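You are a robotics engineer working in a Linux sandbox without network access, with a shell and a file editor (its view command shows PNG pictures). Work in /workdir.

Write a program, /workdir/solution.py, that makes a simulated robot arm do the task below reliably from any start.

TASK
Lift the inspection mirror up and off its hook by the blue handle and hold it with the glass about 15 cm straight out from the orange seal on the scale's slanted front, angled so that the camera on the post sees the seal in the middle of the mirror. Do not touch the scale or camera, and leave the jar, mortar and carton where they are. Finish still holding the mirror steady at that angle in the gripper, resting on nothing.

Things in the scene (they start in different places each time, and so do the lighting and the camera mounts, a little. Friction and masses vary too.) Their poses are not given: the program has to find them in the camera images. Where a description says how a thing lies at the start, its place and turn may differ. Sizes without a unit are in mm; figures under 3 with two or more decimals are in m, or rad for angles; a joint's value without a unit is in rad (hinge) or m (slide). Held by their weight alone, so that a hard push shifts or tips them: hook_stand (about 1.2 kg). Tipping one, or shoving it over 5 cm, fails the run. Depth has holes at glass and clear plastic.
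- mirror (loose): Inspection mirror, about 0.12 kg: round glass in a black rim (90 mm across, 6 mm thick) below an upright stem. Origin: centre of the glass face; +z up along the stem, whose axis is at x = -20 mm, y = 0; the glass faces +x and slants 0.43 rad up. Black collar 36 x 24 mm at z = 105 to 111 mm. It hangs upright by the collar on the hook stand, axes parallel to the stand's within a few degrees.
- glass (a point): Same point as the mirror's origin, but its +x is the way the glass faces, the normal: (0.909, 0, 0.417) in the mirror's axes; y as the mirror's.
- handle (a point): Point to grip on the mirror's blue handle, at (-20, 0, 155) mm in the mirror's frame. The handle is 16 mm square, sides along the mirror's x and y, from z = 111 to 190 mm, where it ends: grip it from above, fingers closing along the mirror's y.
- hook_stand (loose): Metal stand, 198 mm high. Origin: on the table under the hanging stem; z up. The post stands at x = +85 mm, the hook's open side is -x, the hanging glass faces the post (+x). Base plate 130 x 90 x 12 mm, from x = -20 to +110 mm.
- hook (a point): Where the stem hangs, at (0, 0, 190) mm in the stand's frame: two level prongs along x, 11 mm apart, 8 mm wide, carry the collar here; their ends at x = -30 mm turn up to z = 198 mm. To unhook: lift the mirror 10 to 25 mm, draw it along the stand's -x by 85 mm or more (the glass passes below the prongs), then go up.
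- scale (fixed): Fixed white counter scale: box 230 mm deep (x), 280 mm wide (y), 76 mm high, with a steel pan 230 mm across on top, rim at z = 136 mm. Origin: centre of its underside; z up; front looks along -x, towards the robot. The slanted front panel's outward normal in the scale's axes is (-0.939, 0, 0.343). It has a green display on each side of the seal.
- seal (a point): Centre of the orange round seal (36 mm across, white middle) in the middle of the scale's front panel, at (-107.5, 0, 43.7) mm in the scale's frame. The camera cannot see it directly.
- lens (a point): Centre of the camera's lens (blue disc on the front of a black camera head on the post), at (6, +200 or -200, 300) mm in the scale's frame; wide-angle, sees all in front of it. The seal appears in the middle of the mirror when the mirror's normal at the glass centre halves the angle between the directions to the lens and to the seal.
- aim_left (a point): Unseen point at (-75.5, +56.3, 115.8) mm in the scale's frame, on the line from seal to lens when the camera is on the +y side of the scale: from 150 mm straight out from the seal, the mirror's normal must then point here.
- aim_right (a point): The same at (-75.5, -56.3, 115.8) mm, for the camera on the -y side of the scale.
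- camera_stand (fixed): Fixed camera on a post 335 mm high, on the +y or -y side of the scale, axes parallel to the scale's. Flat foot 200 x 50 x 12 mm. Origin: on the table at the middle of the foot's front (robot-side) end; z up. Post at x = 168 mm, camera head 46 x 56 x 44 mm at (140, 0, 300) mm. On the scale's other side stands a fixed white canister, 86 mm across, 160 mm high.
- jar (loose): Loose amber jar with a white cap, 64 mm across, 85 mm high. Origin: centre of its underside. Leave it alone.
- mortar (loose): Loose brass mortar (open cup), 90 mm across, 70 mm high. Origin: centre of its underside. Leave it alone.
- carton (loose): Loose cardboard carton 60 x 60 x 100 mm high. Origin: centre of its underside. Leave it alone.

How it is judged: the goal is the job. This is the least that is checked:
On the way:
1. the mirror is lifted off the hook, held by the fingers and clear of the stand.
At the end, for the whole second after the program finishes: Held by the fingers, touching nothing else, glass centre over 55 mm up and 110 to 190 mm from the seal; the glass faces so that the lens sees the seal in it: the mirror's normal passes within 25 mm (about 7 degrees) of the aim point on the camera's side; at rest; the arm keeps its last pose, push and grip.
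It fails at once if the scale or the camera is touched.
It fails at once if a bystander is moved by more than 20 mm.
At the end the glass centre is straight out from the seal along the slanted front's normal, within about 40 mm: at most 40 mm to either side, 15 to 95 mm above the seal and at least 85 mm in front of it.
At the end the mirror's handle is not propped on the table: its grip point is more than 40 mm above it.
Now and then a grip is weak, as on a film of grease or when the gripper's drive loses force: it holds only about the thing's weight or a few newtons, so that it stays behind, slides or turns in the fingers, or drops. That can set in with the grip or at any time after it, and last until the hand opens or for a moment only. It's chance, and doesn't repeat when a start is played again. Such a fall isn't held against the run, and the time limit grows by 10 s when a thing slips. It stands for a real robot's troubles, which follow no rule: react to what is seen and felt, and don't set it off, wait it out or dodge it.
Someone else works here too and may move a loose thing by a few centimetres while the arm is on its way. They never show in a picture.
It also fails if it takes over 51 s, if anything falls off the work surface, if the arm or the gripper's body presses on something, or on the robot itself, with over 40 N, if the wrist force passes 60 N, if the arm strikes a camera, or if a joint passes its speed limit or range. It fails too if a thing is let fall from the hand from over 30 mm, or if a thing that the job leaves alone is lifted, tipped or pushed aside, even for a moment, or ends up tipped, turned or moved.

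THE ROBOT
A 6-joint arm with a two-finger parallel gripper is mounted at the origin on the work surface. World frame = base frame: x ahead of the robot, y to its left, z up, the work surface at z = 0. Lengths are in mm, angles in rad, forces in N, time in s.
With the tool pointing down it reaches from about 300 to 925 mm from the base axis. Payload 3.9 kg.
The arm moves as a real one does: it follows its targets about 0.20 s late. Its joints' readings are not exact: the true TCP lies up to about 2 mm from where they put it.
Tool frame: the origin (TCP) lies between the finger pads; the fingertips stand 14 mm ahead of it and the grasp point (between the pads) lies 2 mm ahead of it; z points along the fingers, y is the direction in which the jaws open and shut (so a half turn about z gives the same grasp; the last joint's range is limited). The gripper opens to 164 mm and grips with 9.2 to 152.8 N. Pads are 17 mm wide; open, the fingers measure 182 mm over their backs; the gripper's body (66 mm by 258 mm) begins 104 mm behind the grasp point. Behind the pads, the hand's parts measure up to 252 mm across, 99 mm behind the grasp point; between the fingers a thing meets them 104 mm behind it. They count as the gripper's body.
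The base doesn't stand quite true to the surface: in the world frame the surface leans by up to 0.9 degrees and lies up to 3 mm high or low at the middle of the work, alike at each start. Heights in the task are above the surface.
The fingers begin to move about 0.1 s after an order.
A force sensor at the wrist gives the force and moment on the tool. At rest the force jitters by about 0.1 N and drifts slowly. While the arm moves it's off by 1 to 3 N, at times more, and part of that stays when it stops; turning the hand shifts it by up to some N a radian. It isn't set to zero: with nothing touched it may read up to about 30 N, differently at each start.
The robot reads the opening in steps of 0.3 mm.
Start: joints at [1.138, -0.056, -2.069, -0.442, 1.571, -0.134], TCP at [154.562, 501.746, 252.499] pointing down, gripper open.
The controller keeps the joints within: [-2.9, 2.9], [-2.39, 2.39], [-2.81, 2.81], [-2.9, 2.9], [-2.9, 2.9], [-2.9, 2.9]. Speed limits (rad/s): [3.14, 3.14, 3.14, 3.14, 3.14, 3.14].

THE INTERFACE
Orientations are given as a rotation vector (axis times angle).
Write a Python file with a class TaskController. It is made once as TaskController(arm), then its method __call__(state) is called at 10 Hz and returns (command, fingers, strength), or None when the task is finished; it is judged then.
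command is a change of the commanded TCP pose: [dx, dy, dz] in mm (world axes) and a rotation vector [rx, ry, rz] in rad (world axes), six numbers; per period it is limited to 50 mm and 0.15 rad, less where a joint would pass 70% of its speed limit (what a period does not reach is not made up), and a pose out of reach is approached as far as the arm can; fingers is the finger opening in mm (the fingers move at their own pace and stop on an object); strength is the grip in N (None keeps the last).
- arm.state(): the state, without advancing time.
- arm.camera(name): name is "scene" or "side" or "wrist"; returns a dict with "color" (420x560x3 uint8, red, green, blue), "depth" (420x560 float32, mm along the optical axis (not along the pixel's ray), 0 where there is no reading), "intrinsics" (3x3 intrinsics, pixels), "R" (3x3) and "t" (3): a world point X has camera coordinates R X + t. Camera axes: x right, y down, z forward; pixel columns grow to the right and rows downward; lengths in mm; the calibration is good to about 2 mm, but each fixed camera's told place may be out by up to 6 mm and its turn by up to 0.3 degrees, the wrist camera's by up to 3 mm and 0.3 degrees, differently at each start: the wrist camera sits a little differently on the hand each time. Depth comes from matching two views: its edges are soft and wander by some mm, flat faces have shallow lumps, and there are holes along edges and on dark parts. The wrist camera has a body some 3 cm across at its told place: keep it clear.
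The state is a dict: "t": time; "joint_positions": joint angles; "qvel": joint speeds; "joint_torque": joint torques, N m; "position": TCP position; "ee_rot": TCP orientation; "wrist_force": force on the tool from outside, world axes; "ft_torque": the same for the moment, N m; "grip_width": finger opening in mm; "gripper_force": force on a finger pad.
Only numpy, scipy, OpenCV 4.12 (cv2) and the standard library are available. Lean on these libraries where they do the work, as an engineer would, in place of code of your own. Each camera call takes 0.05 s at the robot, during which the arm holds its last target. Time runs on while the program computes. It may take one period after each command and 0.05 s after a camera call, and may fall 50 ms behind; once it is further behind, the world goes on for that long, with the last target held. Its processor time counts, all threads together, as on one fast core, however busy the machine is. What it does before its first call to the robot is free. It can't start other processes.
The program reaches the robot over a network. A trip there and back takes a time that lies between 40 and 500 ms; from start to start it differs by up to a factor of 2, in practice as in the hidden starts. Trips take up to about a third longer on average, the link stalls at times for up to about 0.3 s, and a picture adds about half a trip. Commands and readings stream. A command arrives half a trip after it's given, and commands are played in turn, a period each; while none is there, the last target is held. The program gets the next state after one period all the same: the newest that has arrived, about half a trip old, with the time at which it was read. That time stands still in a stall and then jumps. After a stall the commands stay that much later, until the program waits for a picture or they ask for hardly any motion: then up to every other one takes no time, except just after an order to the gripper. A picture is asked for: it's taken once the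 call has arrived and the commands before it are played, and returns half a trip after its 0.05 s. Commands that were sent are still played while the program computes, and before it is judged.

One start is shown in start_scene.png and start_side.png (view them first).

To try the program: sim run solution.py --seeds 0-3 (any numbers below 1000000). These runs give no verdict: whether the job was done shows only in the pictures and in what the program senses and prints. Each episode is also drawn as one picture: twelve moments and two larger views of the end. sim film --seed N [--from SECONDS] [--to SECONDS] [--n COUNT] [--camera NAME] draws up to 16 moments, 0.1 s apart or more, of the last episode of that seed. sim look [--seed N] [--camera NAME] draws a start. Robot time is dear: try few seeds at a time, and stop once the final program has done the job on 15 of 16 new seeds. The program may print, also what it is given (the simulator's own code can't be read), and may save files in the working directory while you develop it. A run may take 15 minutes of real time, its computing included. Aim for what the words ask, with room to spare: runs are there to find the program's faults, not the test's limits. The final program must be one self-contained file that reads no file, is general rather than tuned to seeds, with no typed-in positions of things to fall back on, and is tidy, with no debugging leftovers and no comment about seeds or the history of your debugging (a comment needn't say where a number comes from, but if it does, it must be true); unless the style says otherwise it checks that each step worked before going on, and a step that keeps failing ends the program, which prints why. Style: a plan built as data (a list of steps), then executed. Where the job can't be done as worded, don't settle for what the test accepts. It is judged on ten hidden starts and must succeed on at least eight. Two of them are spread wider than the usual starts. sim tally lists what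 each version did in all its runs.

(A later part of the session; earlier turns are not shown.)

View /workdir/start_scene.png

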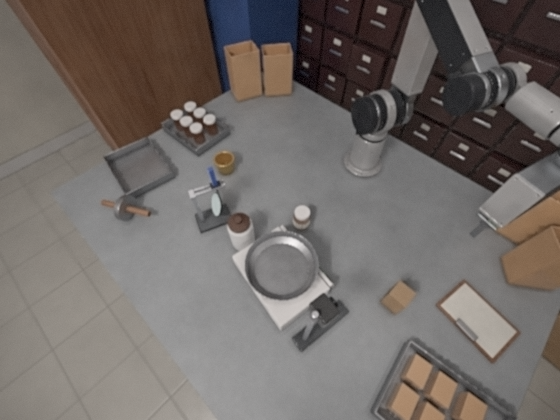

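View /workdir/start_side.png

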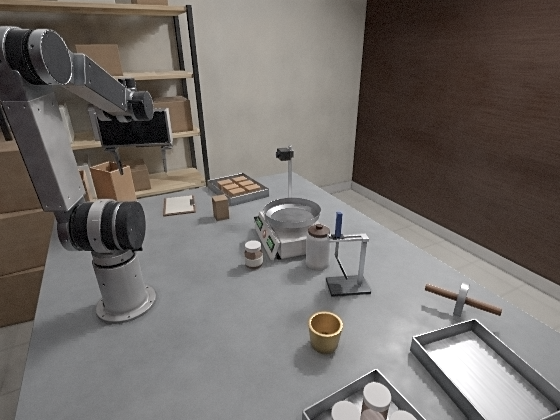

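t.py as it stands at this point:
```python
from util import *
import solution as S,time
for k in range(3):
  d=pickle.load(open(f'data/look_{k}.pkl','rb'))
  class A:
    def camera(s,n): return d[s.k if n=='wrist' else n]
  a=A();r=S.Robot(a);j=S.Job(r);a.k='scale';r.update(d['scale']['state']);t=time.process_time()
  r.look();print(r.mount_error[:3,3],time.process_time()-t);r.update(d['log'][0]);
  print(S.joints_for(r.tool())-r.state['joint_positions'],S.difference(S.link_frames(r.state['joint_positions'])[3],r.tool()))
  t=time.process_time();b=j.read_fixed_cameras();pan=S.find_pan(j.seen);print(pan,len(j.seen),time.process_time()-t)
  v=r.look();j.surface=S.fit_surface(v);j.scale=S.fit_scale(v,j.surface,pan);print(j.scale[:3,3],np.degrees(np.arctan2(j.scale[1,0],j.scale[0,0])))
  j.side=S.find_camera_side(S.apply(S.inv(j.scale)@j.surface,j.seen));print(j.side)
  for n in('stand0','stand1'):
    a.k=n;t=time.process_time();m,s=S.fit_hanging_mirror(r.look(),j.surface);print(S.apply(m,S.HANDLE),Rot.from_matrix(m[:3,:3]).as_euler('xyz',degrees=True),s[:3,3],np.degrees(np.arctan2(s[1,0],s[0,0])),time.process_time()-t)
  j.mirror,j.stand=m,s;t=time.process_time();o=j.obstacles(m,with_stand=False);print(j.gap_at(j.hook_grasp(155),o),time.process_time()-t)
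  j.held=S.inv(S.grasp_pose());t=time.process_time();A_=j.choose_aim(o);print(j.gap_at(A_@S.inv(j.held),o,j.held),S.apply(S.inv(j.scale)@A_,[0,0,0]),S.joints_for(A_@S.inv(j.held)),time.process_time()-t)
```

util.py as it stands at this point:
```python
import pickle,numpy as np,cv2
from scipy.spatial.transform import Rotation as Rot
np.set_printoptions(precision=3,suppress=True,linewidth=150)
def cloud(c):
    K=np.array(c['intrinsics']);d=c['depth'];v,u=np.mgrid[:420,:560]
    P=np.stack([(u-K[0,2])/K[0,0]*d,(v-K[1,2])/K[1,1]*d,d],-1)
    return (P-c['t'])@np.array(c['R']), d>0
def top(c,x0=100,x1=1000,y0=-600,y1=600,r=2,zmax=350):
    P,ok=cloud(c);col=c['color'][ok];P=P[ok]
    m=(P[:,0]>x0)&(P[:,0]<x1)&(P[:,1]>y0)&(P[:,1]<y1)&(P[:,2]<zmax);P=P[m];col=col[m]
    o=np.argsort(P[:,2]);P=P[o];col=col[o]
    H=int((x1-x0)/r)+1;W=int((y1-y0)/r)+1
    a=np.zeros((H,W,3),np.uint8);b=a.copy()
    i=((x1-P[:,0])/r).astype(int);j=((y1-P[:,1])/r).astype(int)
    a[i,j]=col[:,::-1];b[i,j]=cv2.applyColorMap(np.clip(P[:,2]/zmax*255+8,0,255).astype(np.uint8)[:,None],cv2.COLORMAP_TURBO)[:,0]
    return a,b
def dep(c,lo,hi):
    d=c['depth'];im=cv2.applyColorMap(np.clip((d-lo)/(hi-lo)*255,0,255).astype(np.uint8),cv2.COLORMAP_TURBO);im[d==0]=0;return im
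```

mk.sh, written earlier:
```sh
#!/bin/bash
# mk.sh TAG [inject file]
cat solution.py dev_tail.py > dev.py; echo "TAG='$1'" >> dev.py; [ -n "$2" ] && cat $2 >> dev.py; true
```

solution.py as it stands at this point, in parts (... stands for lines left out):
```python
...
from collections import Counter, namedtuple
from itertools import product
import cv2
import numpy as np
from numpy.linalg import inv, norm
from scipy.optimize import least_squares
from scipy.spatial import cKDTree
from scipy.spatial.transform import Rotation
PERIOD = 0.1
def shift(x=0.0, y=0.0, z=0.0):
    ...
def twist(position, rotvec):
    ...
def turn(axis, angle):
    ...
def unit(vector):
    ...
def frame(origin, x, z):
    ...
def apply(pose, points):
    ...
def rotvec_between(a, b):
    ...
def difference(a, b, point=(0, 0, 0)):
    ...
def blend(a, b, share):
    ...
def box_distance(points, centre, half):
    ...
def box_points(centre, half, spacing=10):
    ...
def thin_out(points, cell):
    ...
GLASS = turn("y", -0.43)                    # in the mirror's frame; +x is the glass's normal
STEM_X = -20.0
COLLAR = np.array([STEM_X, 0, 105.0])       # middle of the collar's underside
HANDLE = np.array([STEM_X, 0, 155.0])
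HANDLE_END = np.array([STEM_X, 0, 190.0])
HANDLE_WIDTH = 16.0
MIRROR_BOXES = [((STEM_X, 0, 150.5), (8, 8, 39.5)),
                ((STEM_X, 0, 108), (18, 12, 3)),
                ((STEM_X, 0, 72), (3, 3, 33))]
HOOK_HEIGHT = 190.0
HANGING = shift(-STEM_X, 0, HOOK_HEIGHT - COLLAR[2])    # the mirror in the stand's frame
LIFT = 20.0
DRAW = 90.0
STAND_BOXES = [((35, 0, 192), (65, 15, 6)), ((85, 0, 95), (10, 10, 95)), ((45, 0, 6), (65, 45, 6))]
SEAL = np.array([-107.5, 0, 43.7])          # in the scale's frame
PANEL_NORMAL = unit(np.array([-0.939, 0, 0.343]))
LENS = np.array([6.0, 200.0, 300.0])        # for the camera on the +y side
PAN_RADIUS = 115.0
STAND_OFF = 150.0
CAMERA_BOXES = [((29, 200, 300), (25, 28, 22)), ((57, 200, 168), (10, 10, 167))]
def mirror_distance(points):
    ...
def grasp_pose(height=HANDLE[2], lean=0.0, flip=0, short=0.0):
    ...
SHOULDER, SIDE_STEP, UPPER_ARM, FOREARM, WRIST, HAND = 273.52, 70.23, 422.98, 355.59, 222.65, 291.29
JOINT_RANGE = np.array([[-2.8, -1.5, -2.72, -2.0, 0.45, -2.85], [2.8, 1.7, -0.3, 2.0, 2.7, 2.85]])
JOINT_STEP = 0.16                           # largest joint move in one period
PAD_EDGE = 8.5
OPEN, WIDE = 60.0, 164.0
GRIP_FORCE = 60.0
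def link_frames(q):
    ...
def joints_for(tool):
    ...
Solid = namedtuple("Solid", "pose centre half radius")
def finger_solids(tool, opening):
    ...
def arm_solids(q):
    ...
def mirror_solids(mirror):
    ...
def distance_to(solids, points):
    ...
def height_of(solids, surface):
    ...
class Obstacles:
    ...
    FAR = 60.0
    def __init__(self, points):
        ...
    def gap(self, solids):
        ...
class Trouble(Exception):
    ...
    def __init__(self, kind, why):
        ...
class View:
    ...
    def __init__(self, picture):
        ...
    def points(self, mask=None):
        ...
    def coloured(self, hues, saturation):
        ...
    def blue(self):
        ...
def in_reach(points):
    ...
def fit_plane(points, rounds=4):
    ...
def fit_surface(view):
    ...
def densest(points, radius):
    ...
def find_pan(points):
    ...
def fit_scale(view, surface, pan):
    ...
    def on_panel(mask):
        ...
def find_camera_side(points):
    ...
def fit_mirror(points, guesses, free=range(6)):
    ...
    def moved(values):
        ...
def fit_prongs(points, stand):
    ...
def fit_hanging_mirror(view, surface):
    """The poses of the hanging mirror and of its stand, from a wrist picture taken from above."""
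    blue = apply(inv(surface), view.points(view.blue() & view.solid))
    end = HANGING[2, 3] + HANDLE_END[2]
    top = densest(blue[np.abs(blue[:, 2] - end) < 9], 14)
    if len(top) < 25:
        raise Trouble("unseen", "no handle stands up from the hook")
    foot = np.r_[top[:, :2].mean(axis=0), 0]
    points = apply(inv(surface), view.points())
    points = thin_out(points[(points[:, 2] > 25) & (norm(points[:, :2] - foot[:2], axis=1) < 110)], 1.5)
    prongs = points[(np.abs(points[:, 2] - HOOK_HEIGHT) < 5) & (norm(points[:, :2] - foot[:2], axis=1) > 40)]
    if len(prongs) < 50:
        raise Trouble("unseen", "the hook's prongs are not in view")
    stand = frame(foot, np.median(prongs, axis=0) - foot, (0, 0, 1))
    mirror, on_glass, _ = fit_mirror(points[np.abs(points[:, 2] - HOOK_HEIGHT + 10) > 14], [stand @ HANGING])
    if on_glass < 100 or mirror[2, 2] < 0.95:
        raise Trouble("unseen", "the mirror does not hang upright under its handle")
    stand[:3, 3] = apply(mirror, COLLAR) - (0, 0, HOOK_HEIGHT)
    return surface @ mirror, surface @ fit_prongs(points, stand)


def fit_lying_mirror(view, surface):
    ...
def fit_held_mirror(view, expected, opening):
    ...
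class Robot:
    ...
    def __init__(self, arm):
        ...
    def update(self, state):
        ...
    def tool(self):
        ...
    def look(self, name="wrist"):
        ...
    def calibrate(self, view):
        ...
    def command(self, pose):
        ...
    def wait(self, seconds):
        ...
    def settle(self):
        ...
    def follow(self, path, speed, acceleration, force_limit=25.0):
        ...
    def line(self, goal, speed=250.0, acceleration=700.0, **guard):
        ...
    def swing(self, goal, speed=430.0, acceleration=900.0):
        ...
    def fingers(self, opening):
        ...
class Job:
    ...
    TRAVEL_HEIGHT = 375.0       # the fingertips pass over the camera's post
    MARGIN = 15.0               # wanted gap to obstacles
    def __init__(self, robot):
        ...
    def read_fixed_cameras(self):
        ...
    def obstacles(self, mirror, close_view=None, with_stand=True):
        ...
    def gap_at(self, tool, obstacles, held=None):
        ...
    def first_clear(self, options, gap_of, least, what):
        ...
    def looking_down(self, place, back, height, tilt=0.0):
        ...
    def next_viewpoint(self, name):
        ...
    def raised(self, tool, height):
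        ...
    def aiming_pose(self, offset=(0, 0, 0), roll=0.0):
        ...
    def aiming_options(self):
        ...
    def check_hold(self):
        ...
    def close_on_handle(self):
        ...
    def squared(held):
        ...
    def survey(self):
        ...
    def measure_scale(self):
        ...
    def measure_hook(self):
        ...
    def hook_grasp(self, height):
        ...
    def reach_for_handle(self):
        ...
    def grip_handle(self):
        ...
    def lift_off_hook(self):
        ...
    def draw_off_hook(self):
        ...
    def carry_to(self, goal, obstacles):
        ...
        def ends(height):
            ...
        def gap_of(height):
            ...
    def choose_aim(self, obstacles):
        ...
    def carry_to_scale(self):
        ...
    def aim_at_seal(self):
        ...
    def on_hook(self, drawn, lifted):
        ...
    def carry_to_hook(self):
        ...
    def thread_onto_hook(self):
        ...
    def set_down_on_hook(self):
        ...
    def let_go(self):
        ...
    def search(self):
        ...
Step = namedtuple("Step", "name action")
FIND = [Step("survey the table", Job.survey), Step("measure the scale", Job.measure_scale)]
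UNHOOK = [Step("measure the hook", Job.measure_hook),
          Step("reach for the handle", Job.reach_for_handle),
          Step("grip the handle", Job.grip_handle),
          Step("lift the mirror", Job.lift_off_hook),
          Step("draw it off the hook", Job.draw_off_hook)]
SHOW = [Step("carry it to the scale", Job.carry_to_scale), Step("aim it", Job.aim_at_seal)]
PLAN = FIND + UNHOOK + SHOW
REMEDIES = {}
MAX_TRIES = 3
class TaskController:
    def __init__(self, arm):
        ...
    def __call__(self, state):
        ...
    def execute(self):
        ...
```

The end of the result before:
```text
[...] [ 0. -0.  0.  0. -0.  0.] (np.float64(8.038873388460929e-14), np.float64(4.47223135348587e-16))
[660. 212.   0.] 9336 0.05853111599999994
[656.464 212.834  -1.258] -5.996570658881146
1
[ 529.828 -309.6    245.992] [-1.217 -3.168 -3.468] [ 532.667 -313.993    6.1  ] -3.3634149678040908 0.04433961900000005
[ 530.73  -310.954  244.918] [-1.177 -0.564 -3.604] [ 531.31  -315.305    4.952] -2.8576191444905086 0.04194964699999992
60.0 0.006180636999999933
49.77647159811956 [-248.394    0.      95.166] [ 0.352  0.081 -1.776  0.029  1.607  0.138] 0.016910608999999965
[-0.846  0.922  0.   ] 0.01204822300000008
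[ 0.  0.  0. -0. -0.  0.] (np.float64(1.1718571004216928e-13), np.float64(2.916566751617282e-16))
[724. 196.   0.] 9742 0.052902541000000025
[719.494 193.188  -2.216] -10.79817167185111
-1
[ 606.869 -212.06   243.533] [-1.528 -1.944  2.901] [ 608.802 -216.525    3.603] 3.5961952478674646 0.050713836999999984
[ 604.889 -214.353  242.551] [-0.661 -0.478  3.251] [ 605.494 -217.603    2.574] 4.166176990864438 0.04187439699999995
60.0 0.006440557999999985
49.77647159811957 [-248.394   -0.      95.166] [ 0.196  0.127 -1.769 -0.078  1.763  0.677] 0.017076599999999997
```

```bash
cd /workdir; python3 - <<'E'
s=open('solution.py').read()
s=s.replace("""    mirror, on_glass, _ = fit_mirror(points[np.abs(points[:, 2] - HOOK_HEIGHT + 10) > 14], [stand @ HANGING])
    if on_glass < 100 or mirror[2, 2] < 0.95:""","""    off_prongs = points[np.abs(points[:, 2] - HOOK_HEIGHT + 10) > 14]
    mirror, on_glass, _ = fit_mirror(off_prongs, [stand @ HANGING], free=(0, 1, 2, 5))
    if on_glass < 100:""")
open('solution.py','w').write(s)
E
OMP_NUM_THREADS=1 python3 t.py | grep '\] \[.*\] \['; ./mk.sh a; sim run dev.py --seeds 0-2
```

```text
[ 521.593 -137.856  244.468] [ -0.503  -0.157 -15.37 ] [ 521.529 -140.563    4.483] -15.890720795706505 0.037638055000000004
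[ 522.029 -137.681  244.711] [ -0.501  -0.162 -15.926] [ 521.562 -141.873    4.74 ] -14.819311808001201 0.038195972999999994
[ 531.662 -312.197  245.391] [-0.489 -0.103 -3.484] [ 531.997 -313.829    5.397] -3.6720148400228902 0.033941958000000105
[ 531.888 -311.66   245.022] [-0.489 -0.101 -3.233] [ 532.115 -315.203    5.044] -2.934460329163978 0.038021103000000056
[ 605.96  -214.411  242.87 ] [-0.603  0.007  3.245] [ 606.046 -216.529    2.879] 3.3489864183150555 0.03407774799999996
[ 606.232 -214.312  242.582] [-0.603  0.007  3.275] [ 606.409 -217.493    2.603] 4.166778783862211 0.03520695900000004
seed 0: ran (22.96 s, 0.39 s of it while the program computed)
  peaks (forces smoothed over 0.04 s; joint_speed as a share of its limit): {'wrist_N': 2.57, 'joint_speed': 0.37}
  printed:
      0.0 s  survey the table
      1.1 s  measure the scale
      3.5 s  measure the hook
      5.3 s  reach for the handle
      9.3 s  grip the handle
         held [-0.6  0.   2.4] pitch -0.2 F 59.93047535419464 w 15.685999999999998 cpu 0.05
     10.2 s  lift the mirror
         held [-0.6  0.   2.7] pitch -0.2 F 59.92974400520325 w 15.685999999999998 cpu 0.03
     11.5 s  draw it off the hook
         held [-0.5  0.   2.6] pitch -0.2 F 59.92981016635895 w 15.685999999999998 cpu 0.03
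     13.2 s  carry it to the scale
     17.4 s  aim it
         held [-0.5  0.   2.7] pitch -0.3 F 59.92938816547394 w 15.685999999999998 cpu 0.03
         held [-0.5  0.   2.5] pitch -0.3 F 59.929073452949524 w 15.685999999999998 cpu 0.03
         held [-0.6  0.   2.8] pitch -0.3 F 59.92917001247406 w 15.685999999999998 cpu 0.03
    holding the mirror 0.2 mm and 0.1 degrees from its aim
    /workdir/data/run_a_4749.pkl side -1 t 21.2833
seed 1: ran (12.0 s, 0.32 s of it while the program computed)
  peaks (forces smoothed over 0.04 s; joint_speed as a share of its limit): {'wrist_N': 1.76, 'joint_speed': 0.26}
  printed:
      0.0 s  survey the table
      1.1 s  measure the scale
      3.2 s  measure the hook
      5.8 s  reach for the handle
    could not reach for the handle: the handle does not stay between the fingers
    /workdir/data/run_a_1419.pkl side -1 t 10.2417
seed 2: ran (24.1 s, 0.52 s of it while the program computed)
  peaks (forces smoothed over 0.04 s; joint_speed as a share of its limit): {'wrist_N': 3.31, 'joint_speed': 0.37}
  printed:
      0.0 s  survey the table
      1.1 s  measure the scale
      3.6 s  measure the hook
      5.5 s  reach for the handle
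     10.3 s  grip the handle
    the mirror has slid 8 mm and turned 3 degrees in the fingers
         held [8.1 0.  2.7] pitch 3.0 F 60.01948940567672 w 15.344999999999999 cpu 0.06
     11.2 s  lift the mirror
         held [8.1 0.  4.6] pitch 2.9 F 60.010178089141846 w 15.344999999999999 cpu 0.05
     12.5 s  draw it off the hook
         held [7.5 0.  4.7] pitch 2.6 F 59.99808490276337 w 15.344999999999999 cpu 0.03
     14.2 s  carry it to the scale
     18.7 s  aim it
         held [7.  0.  4.3] pitch 2.4 F 59.99876797199249 w 15.344999999999999 cpu 0.03
         held [7.1 0.  4.4] pitch 2.4 F 59.9987268447876 w 15.344999999999999 cpu 0.03
         held [7.7 0.  4.5] pitch 2.6 F 59.99979078769684 w 15.344999999999999 cpu 0.03
    holding the mirror 0.3 mm and 0.2 degrees from its aim
    /workdir/data/run_a_0353.pkl side -1 t 22.4333
seed 0 drawn, picture: /workdir/pics/film_10_0.png
seed 1 drawn, picture: /workdir/pics/film_10_1.png
seed 2 drawn, picture: /workdir/pics/film_10_2.png
3 run
```

```bash
cd /workdir; cat > show.py <<'E'
from util import *
import sys
d=pickle.load(open(sys.argv[1],'rb'));W=[(s,c) for n,s,c in d['pics'] if n=='wrist']
sel=eval('W['+(sys.argv[2] if len(sys.argv)>2 else ':')+']');ims=[]
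for s,c in sel:
    im=c['color'][:300,60:500,::-1].copy();cv2.putText(im,'%.1f'%s['t'],(5,20),0,.6,(0,0,255),2);ims.append(im)
while len(ims)%4: ims.append(ims[0]*0)
cv2.imwrite('m.png',np.vstack([np.hstack(ims[i:i+4]) for i in range(0,len(ims),4)]))
E
python3 show.py data/run_a_1419.pkl; cp m.png n.png; python3 show.py data/run_a_0353.pkl
cat > t2.py <<'E'
from util import *
import solution as S,sys
def views(d):
  for n,s,c in d['pics']:
    if n=='wrist':
      v=S.View(c);m,e=d['mount'];v.tool=v.pose@S.inv(m);v.pose=v.tool@e@m;yield s,v
if __name__=='__main__':
 for f in sys.argv[1:]:
  d=pickle.load(open(f,'rb'));print(f,d['mount'][1][:3,3])
  for s,v in views(d):
    try:m,st=S.fit_hanging_mirror(v,d['job']['surface']);print('%.1f'%s['t'],v.tool[:3,3],S.apply(m,S.HANDLE),np.degrees(np.arctan2([m[1,0],st[1,0]],[m[0,0],st[0,0]])),s['wrist_force'])
    except S.Trouble as e:print(s['t'],e)
E
python3 t2.py data/run_a*
```

View /workdir/m.png

View /workdir/pics/film_10_0.png

```text
data/run_a_0353.pkl [2.072 0.461 0.   ]
0.2083 no handle stands up from the hook
3.7583 no handle stands up from the hook
5.6 [ 537.74  -172.949  378.098] [ 581.991 -191.538  243.746] [20.989 21.218] [ -0.732  -3.4   -13.247]
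7.5 [ 581.827 -190.884  313.158] [ 582.742 -192.15   243.554] [20.972 20.324] [ -0.57   -3.488 -13.347]
8.8 [ 582.916 -191.902  246.123] [ 587.521 -185.501  243.341] [20.591 20.631] [ -0.236  -3.77  -13.274]
9.6 [ 587.418 -185.66   245.43 ] [ 589.413 -191.244  243.864] [20.654 19.679] [ -0.425  -3.88  -13.285]
10.4 [ 589.471 -190.716  245.99 ] [ 589.516 -191.175  243.577] [20.773 19.916] [ -0.592  -3.523 -13.324]
11.3 [ 589.496 -190.839  245.948] [ 590.026 -192.571  243.407] [19.162 20.646] [ -1.186  -2.115 -12.735]
12.5917 no handle stands up from the hook
14.375 the hook's prongs are not in view
18.8417 no handle stands up from the hook
22.0417 the hook's prongs are not in view
22.5583 the hook's prongs are not in view
data/run_a_1419.pkl [0.974 2.766 0.   ]
0.1 no handle stands up from the hook
3.4167 no handle stands up from the hook
5.9 [ 536.081 -266.249  379.268] [ 577.694 -282.836  246.032] [-33.879 -33.654] [ 0.802 -8.416 -3.948]
7.3 [ 577.741 -281.973  315.592] [ 577.855 -282.885  246.123] [-33.653 -33.648] [ 0.92  -8.676 -3.976]
8.5 [ 578.141 -282.482  248.68 ] [ 579.343 -280.411  246.752] [-33.699 -33.2  ] [ 0.713 -8.469 -4.034]
9.1 [ 578.563 -280.929  248.17 ] [ 579.042 -281.486  245.977] [-33.749 -33.689] [ 0.913 -8.793 -4.006]
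9.7 [ 579.353 -280.484  248.209] [ 577.478 -283.529  246.271] [-33.545 -33.496] [ 0.844 -8.539 -3.937]
10.4 [ 577.801 -283.449  248.179] [ 579.01  -281.074  246.245] [-33.555 -33.507] [ 0.84  -8.541 -4.042]
data/run_a_4749.pkl [1.259 0.034 0.   ]
0.0917 no handle stands up from the hook
3.575 no handle stands up from the hook
5.4 [ 567.789 -133.789  376.839] [ 618.554 -142.62   243.895] [16.531 16.968] [  5.434   8.859 -15.468]
7.1 [ 618.561 -142.274  313.416] [ 617.107 -140.569  243.918] [17.058 16.898] [  5.044   8.983 -15.375]
8.3 [ 617.244 -140.517  246.487] [ 617.842 -143.421  244.029] [17.048 17.142] [  5.196   8.974 -15.523]
9.0 [ 617.869 -142.736  245.958] [ 617.474 -142.222  244.119] [17.214 17.031] [  5.233   8.65  -15.442]
9.4 [ 617.873 -143.172  246.114] [ 617.511 -141.896  243.916] [17.121 16.961] [  5.004   9.041 -15.28 ]
10.3 [ 617.565 -142.04   246.297] [ 616.807 -140.395  244.311] [17.261 17.04 ] [  5.338   8.857 -15.174]
11.6 no handle stands up from the hook
13.3167 the hook's prongs are not in view
17.5833 no handle stands up from the hook
20.875 the hook's prongs are not in view
21.4083 the hook's prongs are not in view
```

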